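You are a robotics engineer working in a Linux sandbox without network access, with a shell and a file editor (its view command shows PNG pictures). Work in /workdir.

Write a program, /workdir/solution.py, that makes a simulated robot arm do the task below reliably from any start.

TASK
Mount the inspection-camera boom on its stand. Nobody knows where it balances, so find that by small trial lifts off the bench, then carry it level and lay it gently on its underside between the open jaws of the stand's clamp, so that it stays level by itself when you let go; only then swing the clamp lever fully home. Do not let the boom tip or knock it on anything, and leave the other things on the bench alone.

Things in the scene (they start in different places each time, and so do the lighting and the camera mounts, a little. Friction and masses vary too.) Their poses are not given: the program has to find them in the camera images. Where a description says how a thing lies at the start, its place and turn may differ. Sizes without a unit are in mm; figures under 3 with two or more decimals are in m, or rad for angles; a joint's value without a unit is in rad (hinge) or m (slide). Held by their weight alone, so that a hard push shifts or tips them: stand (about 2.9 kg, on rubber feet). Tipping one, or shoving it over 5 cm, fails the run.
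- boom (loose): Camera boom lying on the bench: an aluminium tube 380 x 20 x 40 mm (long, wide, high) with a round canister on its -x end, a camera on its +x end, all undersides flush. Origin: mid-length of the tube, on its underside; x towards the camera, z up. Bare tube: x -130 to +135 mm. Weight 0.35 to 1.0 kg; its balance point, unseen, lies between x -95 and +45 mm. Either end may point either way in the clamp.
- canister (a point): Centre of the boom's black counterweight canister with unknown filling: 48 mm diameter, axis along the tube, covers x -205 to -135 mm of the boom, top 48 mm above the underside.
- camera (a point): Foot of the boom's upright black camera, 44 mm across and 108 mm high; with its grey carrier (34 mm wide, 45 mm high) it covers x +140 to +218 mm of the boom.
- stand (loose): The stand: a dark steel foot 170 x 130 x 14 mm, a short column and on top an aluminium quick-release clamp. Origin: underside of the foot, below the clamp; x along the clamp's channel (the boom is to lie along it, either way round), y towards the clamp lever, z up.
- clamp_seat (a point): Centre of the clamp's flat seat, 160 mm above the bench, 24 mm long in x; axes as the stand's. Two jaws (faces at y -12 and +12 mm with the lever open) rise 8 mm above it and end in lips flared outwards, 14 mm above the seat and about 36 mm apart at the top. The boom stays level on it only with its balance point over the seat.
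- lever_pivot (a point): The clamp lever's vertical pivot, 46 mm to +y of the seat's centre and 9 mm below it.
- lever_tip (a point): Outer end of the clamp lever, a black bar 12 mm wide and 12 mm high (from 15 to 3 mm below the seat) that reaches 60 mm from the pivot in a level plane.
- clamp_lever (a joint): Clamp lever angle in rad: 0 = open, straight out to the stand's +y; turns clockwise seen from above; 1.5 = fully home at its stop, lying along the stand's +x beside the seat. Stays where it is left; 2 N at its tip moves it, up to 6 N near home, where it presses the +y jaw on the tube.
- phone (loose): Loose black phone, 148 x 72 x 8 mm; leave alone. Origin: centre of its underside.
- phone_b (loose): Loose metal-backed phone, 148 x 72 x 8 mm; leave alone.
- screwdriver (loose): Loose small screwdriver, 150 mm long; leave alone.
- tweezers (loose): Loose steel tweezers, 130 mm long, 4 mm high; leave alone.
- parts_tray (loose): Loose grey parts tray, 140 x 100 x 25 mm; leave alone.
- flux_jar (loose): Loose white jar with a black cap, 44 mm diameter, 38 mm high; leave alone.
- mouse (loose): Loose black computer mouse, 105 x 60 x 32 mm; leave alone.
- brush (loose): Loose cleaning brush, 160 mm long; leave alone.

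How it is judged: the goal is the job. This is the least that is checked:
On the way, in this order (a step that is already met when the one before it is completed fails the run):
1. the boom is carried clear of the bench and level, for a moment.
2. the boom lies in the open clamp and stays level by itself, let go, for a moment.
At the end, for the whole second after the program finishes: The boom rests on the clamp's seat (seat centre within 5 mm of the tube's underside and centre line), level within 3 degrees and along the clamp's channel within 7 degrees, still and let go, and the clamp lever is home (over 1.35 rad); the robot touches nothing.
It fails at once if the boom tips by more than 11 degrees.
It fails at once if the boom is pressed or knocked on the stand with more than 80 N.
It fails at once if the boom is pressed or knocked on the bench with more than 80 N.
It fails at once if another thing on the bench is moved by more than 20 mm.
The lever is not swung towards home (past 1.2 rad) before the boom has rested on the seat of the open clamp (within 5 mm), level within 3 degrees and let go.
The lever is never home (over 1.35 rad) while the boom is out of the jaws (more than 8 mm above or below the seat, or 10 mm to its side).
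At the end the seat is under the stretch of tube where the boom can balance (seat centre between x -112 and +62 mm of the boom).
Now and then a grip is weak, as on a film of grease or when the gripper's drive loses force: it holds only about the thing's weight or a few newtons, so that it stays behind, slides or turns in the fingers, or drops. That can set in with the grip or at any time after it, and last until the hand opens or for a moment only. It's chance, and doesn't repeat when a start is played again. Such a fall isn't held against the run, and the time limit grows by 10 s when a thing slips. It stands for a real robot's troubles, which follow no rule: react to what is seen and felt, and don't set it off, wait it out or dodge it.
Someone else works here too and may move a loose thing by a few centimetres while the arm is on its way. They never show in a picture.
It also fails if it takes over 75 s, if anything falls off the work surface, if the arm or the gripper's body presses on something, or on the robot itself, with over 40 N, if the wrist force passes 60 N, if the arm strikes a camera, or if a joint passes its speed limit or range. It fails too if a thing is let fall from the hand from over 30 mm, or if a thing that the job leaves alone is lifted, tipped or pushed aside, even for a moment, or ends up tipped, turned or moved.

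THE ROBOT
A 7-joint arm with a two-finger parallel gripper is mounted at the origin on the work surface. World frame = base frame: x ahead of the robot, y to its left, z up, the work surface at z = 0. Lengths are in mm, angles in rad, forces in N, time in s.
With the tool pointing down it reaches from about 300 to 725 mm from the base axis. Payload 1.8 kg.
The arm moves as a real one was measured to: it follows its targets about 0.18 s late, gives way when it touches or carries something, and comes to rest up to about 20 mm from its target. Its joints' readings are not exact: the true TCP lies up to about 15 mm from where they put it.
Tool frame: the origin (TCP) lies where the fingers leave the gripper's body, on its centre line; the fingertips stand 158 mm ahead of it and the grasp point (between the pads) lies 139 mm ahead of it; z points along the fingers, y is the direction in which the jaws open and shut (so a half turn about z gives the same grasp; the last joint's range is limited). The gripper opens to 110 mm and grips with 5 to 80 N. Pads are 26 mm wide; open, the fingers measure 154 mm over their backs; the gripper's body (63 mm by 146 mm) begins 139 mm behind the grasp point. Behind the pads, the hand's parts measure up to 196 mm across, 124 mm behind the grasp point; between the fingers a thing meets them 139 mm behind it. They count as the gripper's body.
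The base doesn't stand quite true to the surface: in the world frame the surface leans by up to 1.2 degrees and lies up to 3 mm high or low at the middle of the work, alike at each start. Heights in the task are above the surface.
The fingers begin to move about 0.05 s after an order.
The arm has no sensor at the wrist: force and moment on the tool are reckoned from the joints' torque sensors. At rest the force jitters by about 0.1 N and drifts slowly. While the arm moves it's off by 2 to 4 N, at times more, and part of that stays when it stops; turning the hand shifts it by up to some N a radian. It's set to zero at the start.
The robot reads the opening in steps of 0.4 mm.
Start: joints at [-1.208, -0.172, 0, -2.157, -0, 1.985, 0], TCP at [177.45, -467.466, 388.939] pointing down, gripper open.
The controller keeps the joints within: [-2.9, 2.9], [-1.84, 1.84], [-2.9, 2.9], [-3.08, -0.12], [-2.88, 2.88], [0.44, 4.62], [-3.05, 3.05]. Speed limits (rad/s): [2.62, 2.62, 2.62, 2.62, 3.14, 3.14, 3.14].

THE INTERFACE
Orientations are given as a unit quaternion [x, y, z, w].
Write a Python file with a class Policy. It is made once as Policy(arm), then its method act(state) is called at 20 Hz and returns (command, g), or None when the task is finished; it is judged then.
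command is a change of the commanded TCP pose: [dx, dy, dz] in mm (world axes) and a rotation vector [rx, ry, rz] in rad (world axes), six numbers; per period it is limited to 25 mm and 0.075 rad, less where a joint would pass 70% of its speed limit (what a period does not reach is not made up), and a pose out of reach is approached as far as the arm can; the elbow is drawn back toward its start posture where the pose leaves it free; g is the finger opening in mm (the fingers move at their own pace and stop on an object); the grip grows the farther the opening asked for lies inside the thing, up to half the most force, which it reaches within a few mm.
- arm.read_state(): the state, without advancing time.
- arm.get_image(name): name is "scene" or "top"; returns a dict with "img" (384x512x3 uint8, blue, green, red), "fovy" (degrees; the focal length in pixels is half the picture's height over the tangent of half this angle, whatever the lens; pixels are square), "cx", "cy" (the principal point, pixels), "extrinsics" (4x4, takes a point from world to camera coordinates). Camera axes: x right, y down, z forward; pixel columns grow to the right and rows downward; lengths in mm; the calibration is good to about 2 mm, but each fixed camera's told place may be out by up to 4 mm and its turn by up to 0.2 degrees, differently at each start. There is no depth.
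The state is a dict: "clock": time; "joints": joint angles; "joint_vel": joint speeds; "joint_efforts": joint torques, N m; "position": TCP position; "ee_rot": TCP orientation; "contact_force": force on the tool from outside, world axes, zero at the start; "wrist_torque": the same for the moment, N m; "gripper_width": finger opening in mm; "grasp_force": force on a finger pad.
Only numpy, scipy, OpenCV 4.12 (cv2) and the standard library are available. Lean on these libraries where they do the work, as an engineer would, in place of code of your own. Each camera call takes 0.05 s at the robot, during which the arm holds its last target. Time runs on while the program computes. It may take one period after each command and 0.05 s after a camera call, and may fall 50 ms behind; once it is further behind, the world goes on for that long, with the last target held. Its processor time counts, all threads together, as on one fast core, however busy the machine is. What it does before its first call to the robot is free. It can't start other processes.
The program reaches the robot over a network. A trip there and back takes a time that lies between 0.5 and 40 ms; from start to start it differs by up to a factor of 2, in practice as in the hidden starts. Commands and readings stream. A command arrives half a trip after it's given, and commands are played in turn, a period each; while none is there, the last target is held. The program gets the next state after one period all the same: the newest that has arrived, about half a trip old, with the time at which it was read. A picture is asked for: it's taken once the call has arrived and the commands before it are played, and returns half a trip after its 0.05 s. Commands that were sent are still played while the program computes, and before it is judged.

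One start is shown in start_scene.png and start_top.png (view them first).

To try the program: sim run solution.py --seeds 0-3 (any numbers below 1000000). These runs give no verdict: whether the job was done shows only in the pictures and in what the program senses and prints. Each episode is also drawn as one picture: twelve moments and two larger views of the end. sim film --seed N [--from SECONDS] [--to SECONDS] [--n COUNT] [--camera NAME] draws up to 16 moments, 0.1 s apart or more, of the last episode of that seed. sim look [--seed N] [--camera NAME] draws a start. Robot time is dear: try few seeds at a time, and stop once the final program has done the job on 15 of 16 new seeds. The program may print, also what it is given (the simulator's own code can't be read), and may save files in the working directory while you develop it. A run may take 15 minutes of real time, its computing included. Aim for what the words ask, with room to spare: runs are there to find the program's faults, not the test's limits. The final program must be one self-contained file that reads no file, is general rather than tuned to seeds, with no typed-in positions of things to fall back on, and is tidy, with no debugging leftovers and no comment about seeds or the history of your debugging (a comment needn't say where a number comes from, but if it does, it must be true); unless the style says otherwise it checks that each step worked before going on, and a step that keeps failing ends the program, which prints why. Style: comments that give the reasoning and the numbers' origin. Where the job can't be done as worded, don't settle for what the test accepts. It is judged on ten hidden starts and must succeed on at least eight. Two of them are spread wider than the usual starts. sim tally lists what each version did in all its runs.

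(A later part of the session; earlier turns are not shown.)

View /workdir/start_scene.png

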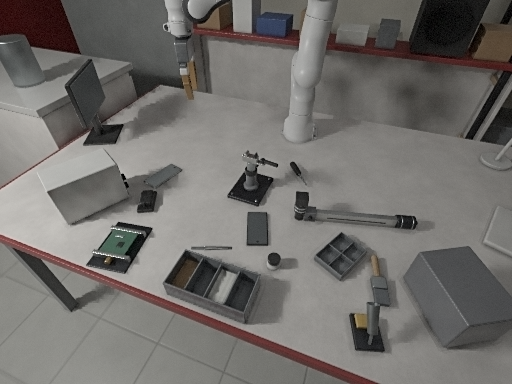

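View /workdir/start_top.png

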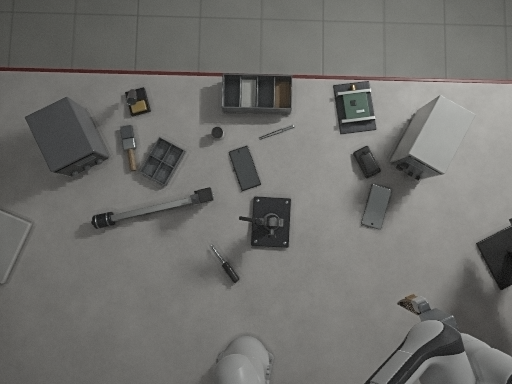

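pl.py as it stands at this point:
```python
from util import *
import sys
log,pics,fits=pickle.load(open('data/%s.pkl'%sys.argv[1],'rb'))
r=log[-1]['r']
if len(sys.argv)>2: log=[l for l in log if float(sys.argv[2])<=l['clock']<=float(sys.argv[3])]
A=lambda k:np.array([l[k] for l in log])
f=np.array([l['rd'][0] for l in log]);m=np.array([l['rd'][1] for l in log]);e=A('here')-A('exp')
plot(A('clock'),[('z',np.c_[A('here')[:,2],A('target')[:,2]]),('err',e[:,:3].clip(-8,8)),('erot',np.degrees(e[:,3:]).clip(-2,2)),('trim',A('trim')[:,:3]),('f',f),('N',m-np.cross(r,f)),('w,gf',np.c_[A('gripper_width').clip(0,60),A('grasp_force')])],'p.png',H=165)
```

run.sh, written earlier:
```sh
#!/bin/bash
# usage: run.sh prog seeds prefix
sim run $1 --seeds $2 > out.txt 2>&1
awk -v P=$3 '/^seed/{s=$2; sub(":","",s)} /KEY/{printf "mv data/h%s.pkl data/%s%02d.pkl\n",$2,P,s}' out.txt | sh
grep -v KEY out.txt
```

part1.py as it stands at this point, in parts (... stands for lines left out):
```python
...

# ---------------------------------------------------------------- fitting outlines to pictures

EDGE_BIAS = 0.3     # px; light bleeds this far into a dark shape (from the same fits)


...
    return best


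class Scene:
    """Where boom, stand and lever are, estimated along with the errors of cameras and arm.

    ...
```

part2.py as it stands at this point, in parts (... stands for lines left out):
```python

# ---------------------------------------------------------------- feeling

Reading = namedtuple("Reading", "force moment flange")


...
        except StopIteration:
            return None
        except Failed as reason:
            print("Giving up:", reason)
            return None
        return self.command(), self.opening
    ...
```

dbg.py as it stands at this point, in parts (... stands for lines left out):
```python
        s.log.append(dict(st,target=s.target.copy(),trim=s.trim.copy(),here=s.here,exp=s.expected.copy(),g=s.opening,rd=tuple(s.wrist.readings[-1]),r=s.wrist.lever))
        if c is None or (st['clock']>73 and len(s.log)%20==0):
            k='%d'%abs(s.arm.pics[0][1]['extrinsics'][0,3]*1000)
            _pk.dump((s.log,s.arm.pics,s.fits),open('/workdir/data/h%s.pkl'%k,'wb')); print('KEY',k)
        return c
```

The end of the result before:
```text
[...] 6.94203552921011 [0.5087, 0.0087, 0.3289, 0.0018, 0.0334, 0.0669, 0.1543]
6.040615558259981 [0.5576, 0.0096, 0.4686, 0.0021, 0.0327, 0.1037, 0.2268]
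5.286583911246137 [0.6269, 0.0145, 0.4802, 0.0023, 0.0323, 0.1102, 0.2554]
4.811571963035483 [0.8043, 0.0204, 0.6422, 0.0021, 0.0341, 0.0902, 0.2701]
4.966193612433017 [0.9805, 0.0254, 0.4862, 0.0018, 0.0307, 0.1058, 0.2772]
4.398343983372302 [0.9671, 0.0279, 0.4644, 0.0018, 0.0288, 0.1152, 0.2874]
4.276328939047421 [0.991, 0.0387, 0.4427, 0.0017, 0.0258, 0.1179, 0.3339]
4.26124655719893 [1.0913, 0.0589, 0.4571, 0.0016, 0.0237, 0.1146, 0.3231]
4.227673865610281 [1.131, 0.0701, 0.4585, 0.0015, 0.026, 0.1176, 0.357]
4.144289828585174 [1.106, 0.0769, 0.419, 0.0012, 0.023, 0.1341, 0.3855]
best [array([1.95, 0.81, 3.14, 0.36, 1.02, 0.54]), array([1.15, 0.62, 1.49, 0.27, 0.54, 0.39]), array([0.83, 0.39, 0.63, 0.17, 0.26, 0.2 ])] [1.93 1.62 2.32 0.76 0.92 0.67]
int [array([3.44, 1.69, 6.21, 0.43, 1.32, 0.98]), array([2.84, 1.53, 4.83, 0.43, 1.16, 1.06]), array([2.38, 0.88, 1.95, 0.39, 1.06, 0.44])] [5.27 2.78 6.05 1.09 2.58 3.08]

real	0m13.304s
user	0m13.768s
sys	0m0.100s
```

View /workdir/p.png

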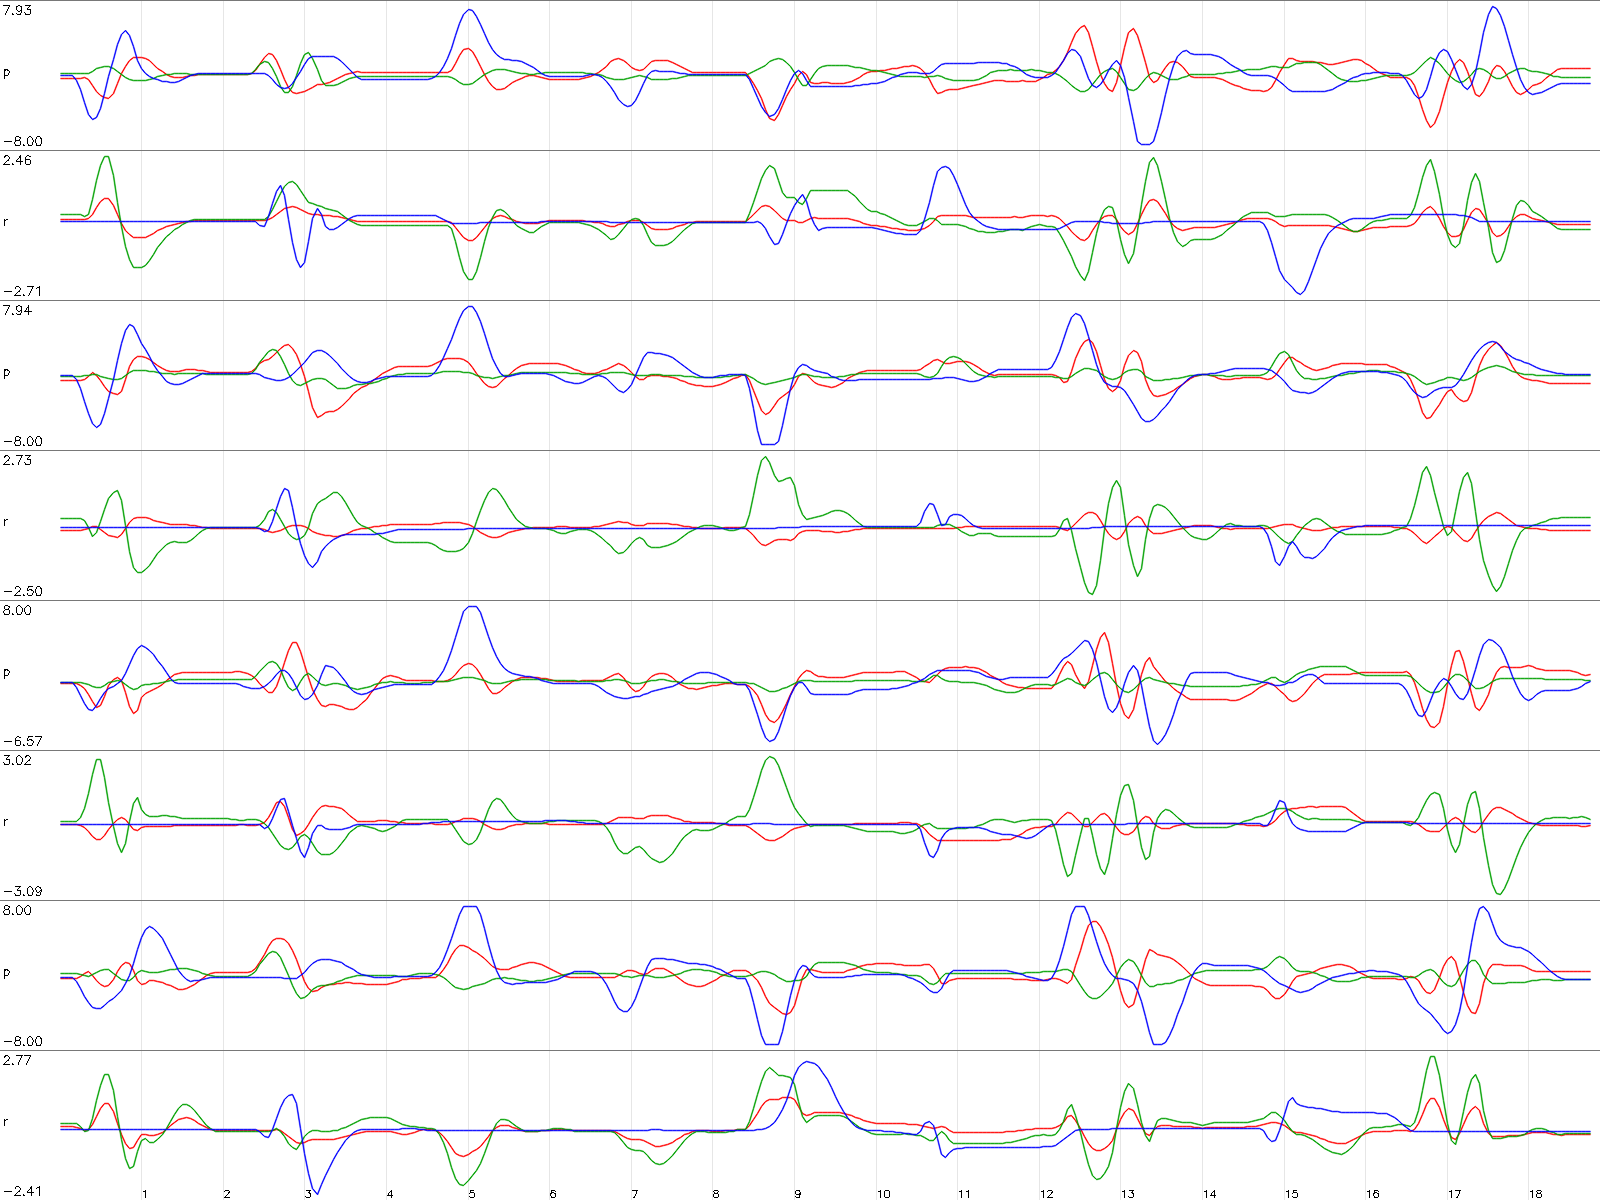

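```bash
cd /workdir; python3 - <<'E'
s=open('part1.py').read()
s=s[:s.index('class Scene:')]+'''# How far the boom may be from where it is expected: along and about its own x, y and z.
ON_BENCH = (6, 6, 0.01, 1e-4, 1e-4, 0.04)
ON_SEAT = (4, 2, 0.7, 0.01, 0.03, 0.03)
IN_HAND = (4, 0.7, 3, 0.01, 0.04, 0.01)


class Scene:
    """Where boom, stand and lever are, estimated along with the errors of cameras and arm.

    The fingers are fitted in the same pictures as the things, which ties the cameras to the
    arm.  The errors carry over from look to look with their covariance, so that one camera
    is enough where the arm blocks the other."""

    # A thing in plain view scores 0.6 to 0.8, a wrong place under 0.3.
    SEEN, SURE = 0.33, 0.55

    def __init__(self):
        self.boom = self.stand = None
        self.lever = 0.0
        self.found = {}
        # Shift and turn of each camera (stated: up to 4 mm and 0.2 degrees), shift of the hand.
        self.errors = np.zeros(15)
        self.cov = np.diag(np.square(([2.5] * 3 + [0.002] * 3) * 2 + [2.0] * 3))

    @property
    def hand_shift(self):
        return self.errors[12:]

    @property
    def boom_seen(self):
        return boom_score(self.found) > self.SEEN

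    @property
    def stand_seen(self):
        return stand_score(self.found) > self.SEEN

    @staticmethod
    def cameras(views, errors):
        return [pose(e[:3], e[3:]) @ view.told for view, e in zip(views, (errors[:6], errors[6:12]))]

    def aim(self, views):
        for view, camera in zip(views, self.cameras(views, self.errors)):
            view.camera = camera

    @staticmethod
    def boom_things(T, _=0.0):
        return [(BOOM, T)]

    def stand_things(self, T, swing=0.0):
        return [(STAND, T), (LEVER, lever_pose(T, self.lever + swing))]

    def survey(self, views):
        """Search the whole bench for the boom, and for the stand if it is not known yet."""
        self.aim(views)
        boom, score = best_guess(views, self.boom_things, boom_score, boom_guesses(views))
        if score < self.SEEN:
            return False
        self.boom = boom
        if self.stand is None:
            stand, score = best_guess(views, self.stand_things, stand_score, stand_guesses(views[0]))
            if score < self.SEEN:
                return False
            self.stand = stand
        return True

    def fit(self, views, hand, width, boom, stand, leeway):
        """Refine everything at once, starting from the given poses of boom and stand."""
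        fingers, held = finger_parts(width), leeway is IN_HAND
        pivot = pose(apply(inv(boom), apply(hand, (0, 0, 10))) if held else (0, 0, 0))
        before, after = boom @ pivot, inv(pivot)

        def place(x):
            carried = pose(held * (x[12:15] - self.hand_shift))
            return self.cameras(views, x), [(BOOM, carried @ before @ pose(x[15:18], x[18:21]) @ after),
                                            (fingers, pose(x[12:15]) @ hand),
                                            *self.stand_things(stand @ flat(*x[21:24]), x[24])]

        # Errors that repeat from picture to picture must not add up to false certainty.
        slack = np.diag(np.square(([0.3] * 3 + [0.0002] * 3) * 2 + [0.6] * 3))
        cov = block_diag(self.cov + slack, np.diag(np.square(np.r_[leeway, 6, 6, 0.04, 0.12])))
        x, cov, found = fit_outlines(views, place, np.r_[self.errors, np.zeros(10)], cov)
        things = place(x)[1]
        return Fit(x, cov, found, things[0][1], things[2][1])

    def update(self, views, hand, width, leeway):
        """Track the things; one that fits badly may have been moved, and is searched for."""
        def refit(boom, stand):
            return self.fit(views, hand, width, boom, stand, leeway)

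        best = refit(self.boom, self.stand)
        if stand_score(best.found) < self.SURE:
            self.aim(views)
            guesses = guesses_near(views, self.stand_things, self.stand)
            fits = [best] + [refit(self.boom, flat(*guess)) for guess in guesses]
            best = max(fits, key=lambda fit: stand_score(fit.found))
        if boom_score(best.found) < self.SURE:
            self.aim(views)
            if leeway is ON_BENCH:
                starts = [flat(*guess) for guess in guesses_near(views, self.boom_things, self.boom)]
            else:       # it may have turned or slid in the fingers
                pivot = pose((apply(inv(self.boom), hand[:3, 3])[0], 0, 25))
                starts = [self.boom @ pivot @ pose((0, 0, drop), (0, pitch, 0)) @ inv(pivot)
                          for drop, pitch in ((-10, 0), (-3, -0.08), (-3, 0.08), (-3, -0.17), (-3, 0.17))]
            fits = [best] + [refit(start, best.stand) for start in starts]
            best = max(fits, key=lambda fit: boom_score(fit.found))
        self.found = best.found
        self.errors, self.cov = best.x[:15], best.cov[:15, :15]
        if self.boom_seen:
            self.boom = best.boom
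        if self.stand_seen:
            self.stand, self.lever = best.stand, self.lever + best.x[24]

'''
s=s.replace('''LEVER = [''','''LEVER = [''').replace('''EDGE_BIAS = 0.3''','''Fit = namedtuple("Fit", "x cov found boom stand")
EDGE_BIAS = 0.3''')
open('part1.py','w').write(s)
E
cat > part2.py <<'E'

# ---------------------------------------------------------------- feeling

Reading = namedtuple("Reading", "force moment flange")      # in the tool's axes; the flange's pose
Weighing = namedtuple("Weighing", "empty loaded boom pull")


class Wrist:
    """Force and moment on the tool, with most of their error taken out of the moment.

    Recordings in free air show that the force is off by newtons, but that the moment's error
    is just that force error on a fixed lever, to within some 11 N mm of noise.  The lever
    differs from start to start, so it is learnt from the jitter while the arm moves freely."""

    # The moment is reckoned about the flange, and still holds that of the hand's own weight
    # (N mm per unit of "down"); both from the same recordings.
    FLANGE = pose((0, 0, 107))
    HAND_MOMENT = np.array([40.0, 30.0, 2335.0])

    def __init__(self):
        self.readings = []
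        self.normal, self.rhs = 1e-3 * np.eye(3), np.zeros(3)

    def add(self, state, links, in_free_air):
        flange = links[6] @ self.FLANGE
        to_tool = (BENCH @ flange)[:3, :3].T
        moment = 1000 * to_tool @ state["wrist_torque"] - np.cross(self.HAND_MOMENT, -flange[2, :3])
        self.readings.append(Reading(to_tool @ state["contact_force"], moment, flange))
        if in_free_air and len(self.readings) > 2:
            a, b, c = self.readings[-3:]        # second differences: true loads vary smoothly
            A = np.cross(np.eye(3), a.force - 2 * b.force + c.force).T
            self.normal += A.T @ A
            self.rhs += A.T @ (a.moment - 2 * b.moment + c.moment)

    @property
    def lever(self):
        return np.linalg.solve(self.normal, self.rhs)

    def mean(self, count):
        return Reading(*(np.mean(column, axis=0) for column in zip(*self.readings[-count:])))

    def pull(self, count=2):
        """The raw force along the fingers: positive when something hangs from them."""
        return self.mean(count).force[2]

    def mismatch(self, empty, loaded, point, force):
        """The moment not explained by `force` at `point` (tool axes, from the flange)."""
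        return (loaded.moment - empty.moment - np.cross(point, force)
                - np.cross(self.lever, loaded.force - empty.force - force))

    def force_at(self, point, empty):
        """The force at a known point, from the moment where it can tell and else the raw force."""
        now = self.mean(2)
        raw = now.force - empty.force
        A = np.vstack([np.cross(np.eye(3), self.lever - point).T / -12, np.eye(3) / 3]) * [[-1]] * -1
        b = np.r_[self.mismatch(empty, now, point, raw) / 12, np.zeros(3)]
        return raw + np.linalg.lstsq(A, b, rcond=None)[0]

    def balance(self, weighings):
        """Weight, balance point (the boom's x) and that point's standard error."""
        def residuals(x):
            rows = [(x[0] - 6.6) / 4]       # stated: 0.35 to 1.0 kg
            for w in weighings:
                to_tool = inv(w.loaded.flange)
                centre = apply(to_tool @ w.boom, (x[1], 0, 28))
                miss = self.mismatch(w.empty, w.loaded, centre, to_tool[:3, :3] @ (0, 0, -x[0]))
                # Noise left after averaging, and the weight on a millimetre or so of doubt
                # about where the boom hangs.
                rows += [*(miss / np.hypot(6, w.pull * np.array([2.0, 1.0, 0]))), (w.pull - x[0]) / 0.5]
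            return rows

        fit = optimize.least_squares(residuals, (6.6, 0))
        return *fit.x, np.sqrt(inv(fit.jac.T @ fit.jac)[1, 1])


# ---------------------------------------------------------------- moving

PERIOD = 0.05


class Servo:
    """Makes the fingertips follow `target` (see to_vector) to about a millimetre.

    The arm is a soft spring behind joints with dry friction, so a plain integrator hunts.
    Instead each joint is given the torque to overcome its friction, as the offset of the
    command that makes the spring deliver it.  Stiffness and friction (SI units) were fitted
    to recordings of the arm, and the gains were tuned on that fitted model."""

    JOINT_STIFFNESS = np.diag([64.0, 7, 145, 54, 66, 14, 16])
    FLANGE_STIFFNESS = np.diag([540.0] * 3 + [39.0] * 3)
    FRICTION = np.array([0.54, 1.12, 0.97, 1.34, 1.40, 0.75, 0.94])
    TO_SI = np.array([1e-3] * 3 + [1.0] * 3)

    def __init__(self, here):
        self.sent = here.copy()
        self.give = np.zeros(3)     # a direction in which the hand is left to give way
        self.rest_at(here)

    def rest_at(self, here):
        """Take the present pose as the target without changing the command."""
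        self.target, self.expected = here.copy(), here.copy()
        self.recent = deque([here.copy()] * 3, maxlen=3)
        self.trim = self.sent - here

    @staticmethod
    def jacobian(links, point):
        axes, origins = np.array(links)[:, :3, 2], np.array(links)[:, :3, 3]
        return np.c_[np.cross(axes, point - origins) / 1000, axes].T

    def command(self, here, links):
        self.expected += 0.5 * (self.recent[0] - self.expected)     # the arm's own lag
        velocity = (self.target - self.recent[-1]) / PERIOD
        self.recent.append(self.target.copy())
        error = self.expected - here
        error[:3] -= self.give * (self.give @ error[:3])

        tips, flange = self.jacobian(links, here[:3]), self.jacobian(links, (links[6] @ Wrist.FLANGE)[:3, 3])
        to_joints = np.linalg.pinv(tips) * self.TO_SI
        stiffness = self.JOINT_STIFFNESS + flange.T @ self.FLANGE_STIFFNESS @ flange
        unstick = tips @ inv(stiffness) * self.FRICTION / self.TO_SI[:, None]
        behind = unstick @ np.tanh(to_joints @ error / 0.0015)
        self.trim += 0.11 * error + 0.022 * behind
        wanted = (self.target + self.trim + 0.33 * error + 0.42 * behind
                  + unstick @ np.tanh(to_joints @ velocity / 0.06))

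        # Stay inside the limits per period, as what is cut off there is not made up.
        step = wanted - self.sent
        step /= max(1, np.linalg.norm(step[:3]) / 22, np.linalg.norm(step[3:]) / 0.073)
        before, after = (BENCH @ to_pose(v) @ inv(HAND) for v in (self.sent, self.sent + step))
        self.sent = self.sent + step
        turn = Rotation.from_matrix(after[:3, :3] @ before[:3, :3].T).as_rotvec()
        return np.r_[after[:3, 3] - before[:3, 3], turn]


def between(start, goal, share):
    """A pose on the way from start to goal, going round the robot's base, not past it."""
    v = start + share * (goal - start)
    a, b = complex(*start[:2]), complex(*goal[:2])
    place = a * (b / a) ** share
    v[:2] = place.real, place.imag
    return v


def last_joint(v):
    """With the hand pointing down, the last joint makes up the yaw the base does not give."""
    return np.arctan2(v[1], v[0]) - v[5]


def raised(v, z):
    return np.r_[v[:2], z, v[3:]]


# ---------------------------------------------------------------- the job

class Failed(Exception):
    """A step went wrong for good."""


class Lost(Exception):
    """The boom is not where it should be, and has to be found and picked up afresh."""


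BALANCE_RANGE = (-95.0, 45.0)
BOOM_ENDS = (-205.0, 218.0)
GRIP_HEIGHT = 16.5      # fingertips over the boom's underside: just above the clamp's 14 mm lips
TRIAL_LIFT = 12.0       # if an end stays down, the boom tips by 12/110 rad = 6 degrees at most
CARRY_HEIGHT = 205.0    # the clamp's top is at 174, and nothing else near it is taller
OPEN, SHUT = 44.0, 6.0  # 12 mm to spare on each side of the tube; well inside it, for full force
PUSH_RADIUS = 51.0      # near the lever's tip, where it takes the least force
PUSH_HEIGHT = 141.0     # fingertips 4 mm below the lever's underside
HOME = 1.5


class Policy:
    """Each step of the job is a generator that yields once per control period."""

    def __init__(self, arm):
        self.arm = arm
        self.scene, self.wrist, self.servo = Scene(), Wrist(), None
        self.opening = 110.0
        self.frozen = False     # the command is held as it is, while fingers close or open
        self.touching = False   # the hand may be bearing on something
        self.grip = None        # the boom's pose in the hand, while it is held
        self.weighings = []
        self.bounds = list(BALANCE_RANGE)
        self.weight = self.balance = self.doubt = None
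        self.steps = self.run()

    def act(self, state):
        self.state, self.links = state, link_frames(state["joints"])
        if self.servo is None:
            self.servo = Servo(to_vector(self.hand))
        self.wrist.add(state, self.links, not (self.touching or self.frozen))
        try:
            if self.grip is not None and state["gripper_width"] < SHUT + 2:
                self.grip = None
                self.steps.throw(Lost("the boom slipped out of the fingers"))
            else:
                next(self.steps)
        except StopIteration:
            return None
        except (Failed, Lost) as reason:
            print("Giving up:", reason)
            return None
        if self.frozen:
            self.servo.rest_at(self.here)
            return np.zeros(6), self.opening
        return self.servo.command(self.here, self.links), self.opening

    @property
    def hand(self):
        return pose(self.scene.hand_shift) @ self.links[6] @ TCP @ HAND

    @property
    def here(self):
        return to_vector(self.hand, self.servo.target[5])

    # ------------------------------------------------------------ small actions

    def wait(self, seconds):
        for _ in range(round(seconds / PERIOD)):
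            yield

    def move(self, goal, speed=220.0, until=None):
        """Go smoothly to goal at this mean speed; returns True if `until` stopped it early."""
        start, self.frozen = self.servo.target.copy(), False
        distance = np.linalg.norm(goal[:3] - start[:3])
        seconds = max(0.2, distance / speed, 0.11 * np.sqrt(distance), np.linalg.norm(goal[3:] - start[3:]) / 0.85)
        count = round(seconds / PERIOD)
        for i in range(1, count + 1):
            self.servo.target = between(start, goal, (1 - np.cos(np.pi * i / count)) / 2)
            yield
            if until and until():
                self.servo.rest_at(self.here)
                return True
        return False

    def settle(self, within=1.5, patience=1.5):
        """Wait until the hand is still and near its target (1 mm counts as 0.005 rad)."""
        for i in range(round(patience / PERIOD)):
            yield
            miss = np.abs((self.here - self.servo.target) * (1, 1, 1, 200, 200, 200)).max()
            if i >= 4 and miss < within and np.abs(self.state["joint_vel"][[1, 3, 5]]).max() < 0.02:
                return

    def descend(self, goal, speed=70.0):
        """Go down to goal, backing off if anything is met; returns True if it got there."""
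        start, free = self.servo.target.copy(), self.wrist.pull(6)
        if (yield from self.move(goal, speed, lambda: self.wrist.pull() < free - 7)):
            yield from self.move(start)
            return False
        return True

    def set_fingers(self, opening, speed):
        """Work the fingers gently, with the arm's command held."""
        self.frozen = True
        while self.opening != opening:
            gap = opening - self.opening
            self.opening = opening if abs(gap) <= speed * PERIOD else self.opening + np.sign(gap) * speed * PERIOD
            yield

    def pictures(self):
        return [View(self.arm.get_image(name), self.links, name == "scene") for name in ("top", "scene")]

    def look(self, leeway):
        if leeway is IN_HAND:
            self.scene.boom = self.hand @ self.grip
        self.scene.update(self.pictures(), self.links[6] @ TCP @ HAND, self.state["gripper_width"], leeway)
        if leeway is IN_HAND:
            if not self.scene.boom_seen:
                self.scene.boom = self.hand @ self.grip
            self.grip = inv(self.hand) @ self.scene.boom

    def touch_down(self, floor):
        """Lower the held boom on to a surface at about this height, until it bears the weight.

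        Aiming a few mm too low lets the servo hand the weight over at a few newtons a second."""
        self.frozen, self.touching = False, True
        hanging = self.wrist.pull(6)
        unloaded = hanging - max(hanging - self.empty_pull, 0) if self.weight is None else hanging - self.weight
        bottom = floor + self.servo.target[2] - (self.hand @ self.grip)[2, 3] + self.here[2] - self.servo.target[2]
        for _ in range(round(5 / PERIOD)):
            gap = self.here[2] - bottom
            self.servo.target[2] = max(self.servo.target[2] - (1.2 if gap > 8 else 0.6), self.here[2] - 9, bottom - 6)
            yield
            if self.wrist.pull(3) < min(unloaded, hanging - 3) + (0.5 if gap < 3 else -2.5):
                break
        self.frozen = True

    # ------------------------------------------------------------ finding and gripping the boom

    def survey(self):
        for _ in range(3):
            if self.scene.survey(self.pictures()):
                self.look(ON_BENCH)
                if self.scene.boom_seen and self.scene.stand_seen:
                    return True
            yield
        return False

    def grip_pose(self, station, near_yaw):
        """The hand, level, on the tube at this x of the boom."""
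        yaw = to_vector(self.scene.boom)[5]
        yaw = near_yaw + wrap(2 * (yaw - near_yaw)) / 2
        return np.r_[apply(self.scene.boom, (station, 0, 0))[:2], GRIP_HEIGHT, 0, 0, yaw]

    def best_carry(self, start, balance):
        """(cost, the hand's final yaw) for a boom gripped at `balance` with the hand at `start`.

        Either end may point either way, so take the smaller turn, unless that brings an end
        near the robot's own column or leaves the last joint no room to swing the lever."""
        ends = apply(inv(to_pose(start)) @ self.scene.boom, [(x, 0, 0) for x in BOOM_ENDS])
        boom = np.linspace(*ends, 12)
        stand, options = to_vector(self.scene.stand), []
        for yaw in stand[5] + np.pi * np.arange(-2, 3):
            goal = np.r_[stand[:5], yaw]
            if abs(last_joint(goal)) < 2.8:
                path = (to_pose(between(start, goal, share)) for share in np.linspace(0, 1, 15))
                room = min(np.linalg.norm(apply(T, boom)[:, :2], axis=1).min() for T in path)
                cost = abs(yaw - start[5]) + max(0, 190 - room) / 8 + np.pi * (last_joint(goal) + HOME > 2.8)
                options.append((cost, yaw))
        return min(options)

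    def go_to_boom(self, station):
        """Travel to above the boom with the hand turned the way that suits the carry to come."""
        balances = BALANCE_RANGE if self.balance is None else [self.balance]

        def cost(yaw):
            carry = max(self.best_carry(self.grip_pose(x, yaw), x)[0] for x in balances)
            return carry + 0.3 * abs(yaw - self.here[5])

        yaws = [yaw for yaw in to_vector(self.scene.boom)[5] + np.pi * np.arange(-2, 3)
                if all(abs(last_joint(self.grip_pose(x, yaw))) < 2.8 for x in BALANCE_RANGE)]
        goal = self.grip_pose(station, min(yaws, key=cost))
        self.opening = OPEN + 6
        yield from self.move(raised(goal, CARRY_HEIGHT + GRIP_HEIGHT), 280)
        yield from self.settle(6, 0.3)
        self.look(ON_BENCH)

    def take_hold(self, station):
        """Close the fingers on the tube at `station`, looking again before each last step."""
        above = 62.0    # 22 mm over the tube
        for _ in range(7):
            goal = self.grip_pose(station, self.here[5])
            off = inv(to_pose(goal)) @ self.hand
            astride = self.here[2] < above - 15
            if abs(off[1, 3]) > (8 if astride else 4) or abs(off[1, 0]) > 0.1 or self.here[2] > above + 15:
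                if astride:
                    yield from self.move(raised(self.servo.target, above))
                yield from self.descend(raised(goal, above), 150)
                yield from self.settle(3)
            elif (yield from self.descend(goal)):
                yield from self.settle()
            self.look(ON_BENCH)
            if not self.scene.boom_seen:
                raise Lost("the boom is not where it was")
            miss = to_vector(inv(to_pose(self.grip_pose(station, self.here[5]))) @ self.hand)
            if np.all(np.abs(miss[[0, 1, 2, 5]]) < (4, 2.5, 2.5, 0.03)):
                break
        else:
            raise Failed("could not bring the fingers on to the tube")
        self.frozen = True
        yield from self.wait(0.2)
        self.empty, self.empty_pull = self.wrist.mean(8), self.wrist.pull(24)
        yield from self.set_fingers(SHUT, 70)
        yield from self.wait(0.15)
        if not 12 < self.state["gripper_width"] < 24:
            raise Lost("the fingers did not close on the tube")
        # The pads centre and square the tube between them.
        x, _, z, _, pitch, yaw = to_vector(inv(self.hand) @ self.scene.boom)
        self.grip = to_pose((x, 0, z, 0, pitch, np.pi * round(yaw / np.pi)))

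    def let_go(self, opening=OPEN):
        self.grip = None
        yield from self.set_fingers(opening, 70)
        yield from self.wait(0.1)
        self.touching = False

    # ------------------------------------------------------------ finding the balance point

    def trial_lift(self):
        """Lift the boom a little and learn what that shows; returns True if it hangs free."""
        self.touching = True
        yield from self.move(np.r_[self.here[:2], self.here[2] + TRIAL_LIFT, 0, 0, self.here[5]], 18)
        yield from self.wait(0.3)
        yield from self.settle(2.5, 0.8)
        yield from self.wait(0.35)
        loaded, pull = self.wrist.mean(10), self.wrist.pull(14) - self.empty_pull
        self.look(IN_HAND)
        tail, head = apply(self.scene.boom, [(-195, 0, 0), (205, 0, 0)])[:, 2]
        station = inv(self.grip)[0, 3]
        if not self.scene.boom_seen:
            return False
        if min(tail, head) > 4 and pull > 2:
            self.weighings.append(Weighing(self.empty, loaded, self.scene.boom, pull))
            self.weight, self.balance, self.doubt = self.wrist.balance(self.weighings)
            return True
        # The pads hold only some 250 N mm, so the boom may turn in them and leave its heavy
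        # end on the bench.  If neither end rose, the grip was weak and tells nothing.
        if head - tail > 8:
            self.bounds[1] = min(self.bounds[1], station)
        elif tail - head > 8:
            self.bounds[0] = max(self.bounds[0], station)
        return False

    def next_station(self):
        if self.balance is None:
            # The boom turns only if gripped 20 mm or more off, which narrows the search.
            low, high = self.bounds
            low, high = low + 20 * (low > BALANCE_RANGE[0]), high - 20 * (high < BALANCE_RANGE[1])
            return np.clip((low + high) / 2, *BALANCE_RANGE)
        return np.clip(self.balance, BALANCE_RANGE[0] - 5, BALANCE_RANGE[1] + 5)

    def pick_up_balanced(self):
        """Trial lifts until the boom hangs free and level with its balance point in the pads."""
        yield from self.go_to_boom(self.next_station())
        station = self.next_station()
        for _ in range(8):
            yield from self.take_hold(station)
            free = yield from self.trial_lift()
            station = self.next_station()
            if free:
                held_at = inv(self.grip)[0, 3]
                firm = abs(self.grip[2, 0]) < 0.02 and inv(self.grip)[2, 3] < GRIP_HEIGHT + 5
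                sure = len(self.weighings) > 1 and (self.doubt < 3.5 or len(self.weighings) > 2)
                if sure and firm and abs(held_at - self.balance) < 7:
                    return
            yield from self.touch_down(0)
            yield from self.let_go()
            x, y, *_, yaw = to_vector(self.scene.boom)
            self.scene.boom = flat(x, y, yaw)
        raise Failed("the trial lifts did not find the balance point")

    # ------------------------------------------------------------ mounting

    def seat_pose(self, height, near_yaw):
        """The hand's pose that puts the boom level, its balance point this far over the seat."""
        options = (self.scene.stand @ flat(0, 0, turn, SEAT_HEIGHT + height) @ pose((-self.balance, 0, 0))
                   @ inv(self.grip) for turn in (0, np.pi))
        return min((to_vector(T, near_yaw) for T in options), key=lambda v: abs(v[5] - near_yaw))

    def seat_miss(self):
        """Where the balance point is from the seat's centre (stand's axes), and the boom's slope."""
        boom = inv(self.scene.stand) @ self.scene.boom
        return np.r_[apply(boom, (self.balance, 0, 0)) - (0, 0, SEAT_HEIGHT), np.arcsin(boom[2, 0])]

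    def carry(self):
        self.touching = False
        yaw = self.best_carry(self.here, self.balance)[1]
        goal = self.seat_pose(CARRY_HEIGHT - SEAT_HEIGHT, yaw)
        yield from self.move(raised(self.servo.target, goal[2]), 130)
        yield from self.move(goal, 180)
        yield from self.settle(4, 0.6)

    def lay_in_clamp(self):
        """Line the boom up just over the lips, lower it, and check that it lies on the seat."""
        hover = 22.0    # 8 mm over the lips
        for _ in range(8):
            self.look(IN_HAND)
            if not (self.scene.stand_seen and self.scene.boom_seen):
                yield from self.move(self.seat_pose(CARRY_HEIGHT - SEAT_HEIGHT, self.here[5]))
                yield from self.settle(3)
                continue
            if np.any(np.abs(self.seat_miss() - (0, 0, hover, 0)) > (3, 2.5, 5, 0.012)):
                goal = self.seat_pose(hover, self.here[5])
                if np.linalg.norm(goal[:2] - self.here[:2]) > 12:
                    yield from self.move(raised(goal, max(goal[2] + 10, self.here[2])))
                yield from self.descend(goal, 45)
                yield from self.settle()
                continue
            self.servo.target = raised(self.seat_pose(hover, self.here[5]), self.servo.target[2])
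            self.servo.give = self.scene.stand[:3, 1]       # the jaws decide where it goes sideways
            yield from self.touch_down(SEAT_HEIGHT)
            self.servo.give = np.zeros(3)
            yield from self.wait(0.2)
            self.look(IN_HAND)
            if self.scene.boom_seen and np.all(np.abs(self.seat_miss()) < (5, 4.5, 4, 0.025)):
                return
            yield from self.move(raised(self.here, self.here[2] + hover), 30)
            yield from self.settle(3)
        raise Failed("could not lay the boom on the seat")

    def release(self):
        """Ease the grip, draw the fingers up, and check that the boom stays level by itself."""
        self.grip = None
        yield from self.set_fingers(self.state["gripper_width"] - 4, 200)
        yield from self.set_fingers(23, 12)
        yield from self.let_go(32)      # no wider until the tips are well clear of the lips
        start = self.here
        yield from self.move(raised(start, start[2] + 8))
        self.opening = OPEN + 10
        yield from self.move(raised(start, SEAT_HEIGHT + 65))
        yield from self.settle(4, 0.5)
        self.check_mounted()

    def check_mounted(self):
        self.look(ON_SEAT)
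        if not (self.scene.boom_seen and np.all(np.abs(self.seat_miss()) < (14, 6, 5, 0.05))):
            raise Lost("the boom does not lie level on the seat")

    def push_pose(self, angle, near_yaw):
        """The shut fingers with their flat side on the lever (6 mm half bar, 12.6 half finger)."""
        T = lever_pose(self.scene.stand, angle) @ pose((-18.6, PUSH_RADIUS, PUSH_HEIGHT))
        v = to_vector(T)
        v[5] = near_yaw + wrap(2 * (v[5] - near_yaw)) / 2
        return v

    def swing_lever(self):
        """Push the lever round with the side of the shut fingers until it meets its stop."""
        clear = SEAT_HEIGHT + 65
        self.opening = 0.0
        angle = self.scene.lever - 0.2      # start 10 mm behind the bar
        start = self.push_pose(angle, self.here[5])
        if last_joint(start) + HOME - angle > 2.85:
            start[5] += np.pi
        yield from self.move(raised(start, clear))
        if not (yield from self.descend(start, 90)):
            return
        yield from self.settle(2, 0.8)
        empty, self.touching = self.wrist.mean(6), True
        contact = np.array([0, 0, 231.0])       # from the flange
        for _ in range(round(7 / PERIOD)):
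            reached = self.lever_angle()
            angle = min(angle + np.clip(0.045 * (HOME + 0.1 - angle), 0.008, 0.03), HOME + 0.06)
            self.servo.target = self.push_pose(angle, self.servo.target[5])
            yield
            # Closing takes up to 7 N here; about 12 N at this height would tip the stand.
            if abs(self.wrist.force_at(contact, empty)[0]) > 9 or reached > HOME + 0.04:
                break
        reached = self.lever_angle()
        back = self.push_pose(reached - 0.2, self.servo.target[5])
        back[5] = self.here[5]
        self.servo.rest_at(self.here)
        yield from self.move(back, 25)
        yield from self.wait(0.2)
        self.scene.lever, self.touching = min(reached, HOME), False
        yield from self.move(raised(back, clear))
        yield from self.settle(4, 0.5)

    def lever_angle(self):
        """The lever's angle if it is touching the pushing side of the fingers."""
        x, y, _ = apply(inv(lever_pose(self.scene.stand, 0)), self.here[:3])
        return np.arctan2(x, y) + np.arcsin(min(1, 18.6 / np.hypot(x, y)))

    def close_clamp(self):
        for _ in range(3):
            yield from self.swing_lever()
            self.check_mounted()
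            if self.scene.lever > HOME - 0.07:
                return
        raise Failed("the lever does not go home")

    # ------------------------------------------------------------ the whole job

    def back_off(self, lookout):
        """After a loss: get the hand away, and return to where both cameras see the whole bench."""
        if self.grip is not None:
            yield from self.touch_down(0)
        yield from self.let_go()
        yield from self.move(raised(self.here, max(lookout[2], self.here[2])))
        if not (yield from self.survey()):
            yield from self.move(lookout, 280)
            yield from self.settle(4, 0.5)

    def run(self):
        lookout = self.here
        for _ in range(3):
            if not (yield from self.survey()):
                raise Failed("cannot see the stand, and the boom lying upright on the bench")
            try:
                yield from self.pick_up_balanced()
                yield from self.carry()
                yield from self.lay_in_clamp()
                yield from self.release()
            except Lost as reason:
                print("Starting again:", reason)
                yield from self.back_off(lookout)
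                continue
            yield from self.close_clamp()
            return
        raise Failed("lost the boom three times")
E
python3 - <<'E'
s=open('/workdir/part2.py').read()
s=s.replace("A = np.vstack([np.cross(np.eye(3), self.lever - point).T / -12, np.eye(3) / 3]) * [[-1]] * -1","A = np.vstack([np.cross(point - self.lever, np.eye(3)).T / 12, np.eye(3) / 3])")
open('/workdir/part2.py','w').write(s)
E
cat > dbg.py <<'E'


import pickle as _pk
_P=Policy
class _Arm:
    def __init__(s,arm,pol): s.a=arm; s.pol=pol; s.pics=[]
    def get_image(s,n):
        d=s.a.get_image(n); s.pics.append((n,d,s.pol.state)); return d
    def read_state(s): return s.a.read_state()
class Policy(_P):
    def __init__(s,arm):
        np.set_printoptions(precision=1,suppress=True,linewidth=200)
        super().__init__(_Arm(arm,s)); s.log=[]; s.fits=[]; s.last=None
    def where(s):
        g=s.steps; n=[]
        while g is not None and g.gi_frame is not None: n.append(g.gi_code.co_name); g=g.gi_yieldfrom
        return n[1:]
    def look(s,lw):
        import sys
        super().look(lw); sc=s.scene; D=[1,1,1,57.3,57.3,57.3]
        s.fits.append(dict(t=s.state['clock'],pic=len(s.arm.pics),boom=sc.boom,stand=sc.stand,lever=sc.lever,errors=sc.errors,found=sc.found,hand=s.hand,width=s.state['gripper_width']))
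        x=''
        if s.balance is not None and sc.boom[2,3]>100: x='MISS %s lev %.2f'%(s.seat_miss()*[1,1,1,57.3],sc.lever)
        print('%.1f'%s.state['clock'],sys._getframe(1).f_code.co_name[:9],'z%.1f'%sc.boom[2,3],'hand',to_vector(inv(sc.boom)@s.hand)*D,'sh',sc.hand_shift,'b%.2f s%.2f f%.2f l%.2f'%(boom_score(sc.found),stand_score(sc.found),sc.found.get('finger',0),sc.found.get('lever',0)),x)
    def trial_lift(s):
        r=yield from super().trial_lift()
        if r:
            w=s.weighings[-1]; print('  LIFT free at %.1f pull %.2f W %.2f xc %.1f +-%.1f'%(inv(s.grip)[0,3],w.pull,s.weight,s.balance,s.doubt),'alone',np.array(s.wrist.balance([w])),'r',s.wrist.lever)
        else: print('  LIFT not free',np.array(s.bounds))
        return r
    def act(s,st):
        try: c=super().act(st)
        except Exception:
            import traceback; print(traceback.format_exc()); c=None
        v=s.servo
        s.log.append(dict(st,target=v.target.copy(),trim=v.sent-v.target,here=s.here,exp=v.expected.copy(),g=s.opening,rd=tuple(s.wrist.readings[-1]),r=s.wrist.lever,where=s.where()))
        if c is None or (st['clock']>73 and len(s.log)%20==0):
            k='%d'%abs(s.arm.pics[0][1]['extrinsics'][0,3]*1000)
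            _pk.dump((s.log,s.arm.pics,s.fits),open('/workdir/data/h%s.pkl'%k,'wb')); _pk.dump([[tuple(a) if isinstance(a,tuple) else a for a in w] for w in s.weighings]+[s.wrist.lever],open('/workdir/data/w%s.pkl'%k,'wb')); print('KEY',k)
        return c
E
cat > go.sh <<'E'
cat part1.py part2.py > solution.py; cat solution.py dbg.py > dev.py; ./run.sh dev.py $1 r
E
chmod +x go.sh; ./go.sh 0-1; python3 pl.py r00 3 80
```

View /workdir/p.png

```text
seed 0: ran (31.27 s, 0.45 s of it while the program computed)
  peaks (forces smoothed over 0.04 s; joint_speed as a share of its limit): {'wrist_N': 8.12, 'joint_speed': 0.28}
  printed:
    0.0 survey z-0.0 hand [-293.6  254.3  233.    -0.3   -0.5 -159.6] sh [-0.4  0.8 -0.3] b0.75 s0.75 f0.57 l0.68 
    2.9 go_to_boo z-0.0 hand [ -26.4    1.2  220.3    0.1   -0.1 -179.9] sh [-0.   0.2 -0.6] b0.74 s0.77 f0.67 l0.73 
    5.0 take_hold z-0.0 hand [ -24.9   -2.    63.9   -0.2    0.1 -179.8] sh [ 0.1  0.3 -0.8] b0.81 s0.77 f0.83 l0.71 
    6.9 take_hold z-0.0 hand [ -25.2   -0.3   17.8   -0.1    0.2 -179.9] sh [ 0.2  0.5 -0.9] b0.79 s0.78 f0.75 l0.72 
    9.6 trial_lif z11.5 hand [ -25.2    0.1   16.7   -0.1    3.1 -180. ] sh [ 0.8  0.6 -0.7] b0.77 s0.77 f0.36 l0.72 
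      LIFT not free [-95.  -25.2]
    12.4 take_hold z-0.0 hand [ -69.8   -0.6   15.9   -0.     0.  -179.8] sh [ 0.9  0.6 -0.8] b0.76 s0.77 f0.71 l0.72 
    14.9 trial_lif z11.3 hand [ -69.7    0.1   16.8    0.1   -0.1 -180. ] sh [ 1.1  0.7 -0.8] b0.79 s0.77 f0.13 l0.71 
      LIFT free at -69.7 pull 6.95 W 7.24 xc -82.6 +-1.3 alone [  7.2 -82.6   1.3] r [ 13.2 -43.7 169.1]
    17.1 take_hold z-0.0 hand [-82.6   2.5  16.8  -0.2   0.1 179.9] sh [ 1.1  0.7 -0.7] b0.74 s0.76 f0.86 l0.73 
    17.7 take_hold z-0.0 hand [-83.8  -0.9  16.   -0.2   0.1 180. ] sh [ 1.   0.8 -0.8] b0.74 s0.77 f0.63 l0.72 
    20.3 trial_lif z10.1 hand [ -82.8    0.    15.8    0.    -0.5 -180. ] sh [ 1.1  0.8 -0.8] b0.75 s0.77 f0.17 l0.72 
      LIFT free at -82.8 pull 5.70 W 7.16 xc -83.2 +-0.9 alone [  7.2 -83.8   1.2] r [ 13.  -44.5 168.2]
    25.3 lay_in_cl z204.0 hand [ -82.8    0.    15.8    0.    -0.5 -180. ] sh [ 0.8 -1.  -2. ] b0.01 s0.77 f0.74 l0.74 MISS [ 0.1 -0.7 44.2 -0.2] lev 0.19
    25.9 lay_in_cl z205.3 hand [ -82.8    0.    15.8    0.    -0.5 -180. ] sh [ 0.6 -0.2 -1.4] b0.00 s0.76 f0.66 l0.73 MISS [-1.8  2.4 45.2  0. ] lev 0.19
    26.5 lay_in_cl z205.4 hand [ -82.8    0.    15.8    0.    -0.5 -180. ] sh [ 0.5  0.1 -1.2] b0.00 s0.75 f0.69 l0.74 MISS [-0.2 -0.2 45.4 -0. ] lev 0.20
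    27.1 lay_in_cl z205.1 hand [ -82.8    0.    15.8    0.    -0.5 -180. ] sh [ 0.5  0.1 -1.6] b0.03 s0.74 f0.77 l0.72 MISS [ 0.3 -1.3 45.   0.1] lev 0.20
    27.7 lay_in_cl z204.7 hand [ -82.8    0.    15.8    0.    -0.5 -180. ] sh [ 0.4 -0.2 -1.9] b0.01 s0.75 f0.75 l0.73 MISS [ 0.1 -1.4 44.6  0.1] lev 0.20
    28.3 lay_in_cl z204.5 hand [ -82.8    0.    15.8    0.    -0.5 -180. ] sh [ 0.4 -0.3 -2. ] b0.03 s0.75 f0.69 l0.75 MISS [-0.5 -0.5 44.4  0.1] lev 0.19
    28.8 lay_in_cl z204.4 hand [ -82.8    0.    15.8    0.    -0.5 -180. ] sh [ 0.3 -0.3 -2.1] b0.01 s0.76 f0.69 l0.73 MISS [-0.4  0.3 44.3  0. ] lev 0.19
    29.4 lay_in_cl z204.8 hand [ -82.8    0.    15.8    0.    -0.5 -180. ] sh [ 0.2 -0.1 -1.7] b0.00 s0.75 f0.77 l0.74 MISS [-0.4  0.2 44.7  0.1] lev 0.19
    Giving up: could not lay the boom on the seat
seed 1: ran (37.91 s, 0.72 s of it while the program computed)
  peaks (forces smoothed over 0.04 s; joint_speed as a share of its limit): {'wrist_N': 8.95, 'joint_speed': 0.43}
  printed:
    0.0 survey z0.0 hand [ 445.4 -505.4  232.5    0.5    0.3   -4.3] sh [-0.9  2.  -0.8] b0.71 s0.66 f0.61 l0.52 
    3.7 go_to_boo z0.0 hand [-22.5  -1.2 222.8   0.2   0.3   0. ] sh [-1.5  1.2 -0.9] b0.65 s0.65 f0.77 l0.51 
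    5.8 take_hold z0.0 hand [-24.3   1.6  64.8   0.2  -0.2  -0.1] sh [-1.5  1.4 -1. ] b0.64 s0.66 f0.88 l0.49 
    7.2 take_hold z0.0 hand [-26.    0.5  17.6   0.2   0.    0. ] sh [-1.5  1.7 -1. ] b0.61 s0.66 f0.67 l0.52 
    9.9 trial_lif z12.6 hand [-25.1  -0.2  17.6  -0.1   1.7  -0.1] sh [-0.5  2.1 -0.3] b0.66 s0.66 f0.75 l0.51 
      LIFT free at -25.1 pull 7.43 W 7.30 xc -54.3 +-6.2 alone [  7.3 -54.3   6.2] r [77.6 22.2 29.3]
    12.7 take_hold z0.0 hand [-55.1   0.4  15.7   0.3   0.    0.5] sh [-0.6  2.1 -0.4] b0.64 s0.66 f0.73 l0.50 
    15.4 trial_lif z12.4 hand [-53.   -0.1  15.6  -0.1   0.   -0. ] sh [-0.4  2.3 -0.1] b0.66 s0.67 f0.86 l0.52 
      LIFT free at -53.0 pull 8.39 W 7.51 xc -51.2 +-3.3 alone [  7.7 -49.    4.4] r [78.  22.  29.2]
    19.7 lay_in_cl z202.2 hand [-52.7   0.1  15.8   0.1   0.    0.2] sh [-0.3  2.3 -0.2] b0.73 s0.52 f0.67 l0.43 MISS [-2.5  2.2 42.5 -0.4] lev 0.02
    20.9 lay_in_cl z179.7 hand [-52.3   0.1  16.8   0.2  -0.1   0.2] sh [-0.4  2.3 -0.3] b0.75 s0.51 f0.81 l0.43 MISS [-1.2  0.  19.8 -0.1] lev 0.03
    23.3 lay_in_cl z159.5 hand [-52.5   0.2  17.    0.4  -0.2   0.2] sh [-0.5  2.3 -0.2] b0.75 s0.51 f0.77 l0.43 MISS [ 2.  -1.3 -0.7  0.3] lev 0.02
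    25.8 check_mou z159.4 hand [-48.9  -0.4  66.8   0.4  -1.5   0.3] sh [-0.5  2.4 -0.2] b0.72 s0.51 f0.85 l0.43 MISS [ 2.2 -1.2 -0.4 -0.2] lev 0.02
    36.3 check_mou z157.0 hand [ -9.4  75.9  68.8  -0.    0.8 -88.4] sh [-0.6  2.5  0. ] b0.34 s0.51 f0.80 l0.43 MISS [ 3.6 -0.9 -3.8  1. ] lev 1.51
seed 0 drawn, picture: /workdir/pics/film_31_0.png
seed 1 drawn, picture: /workdir/pics/film_31_1.png
2 run
```

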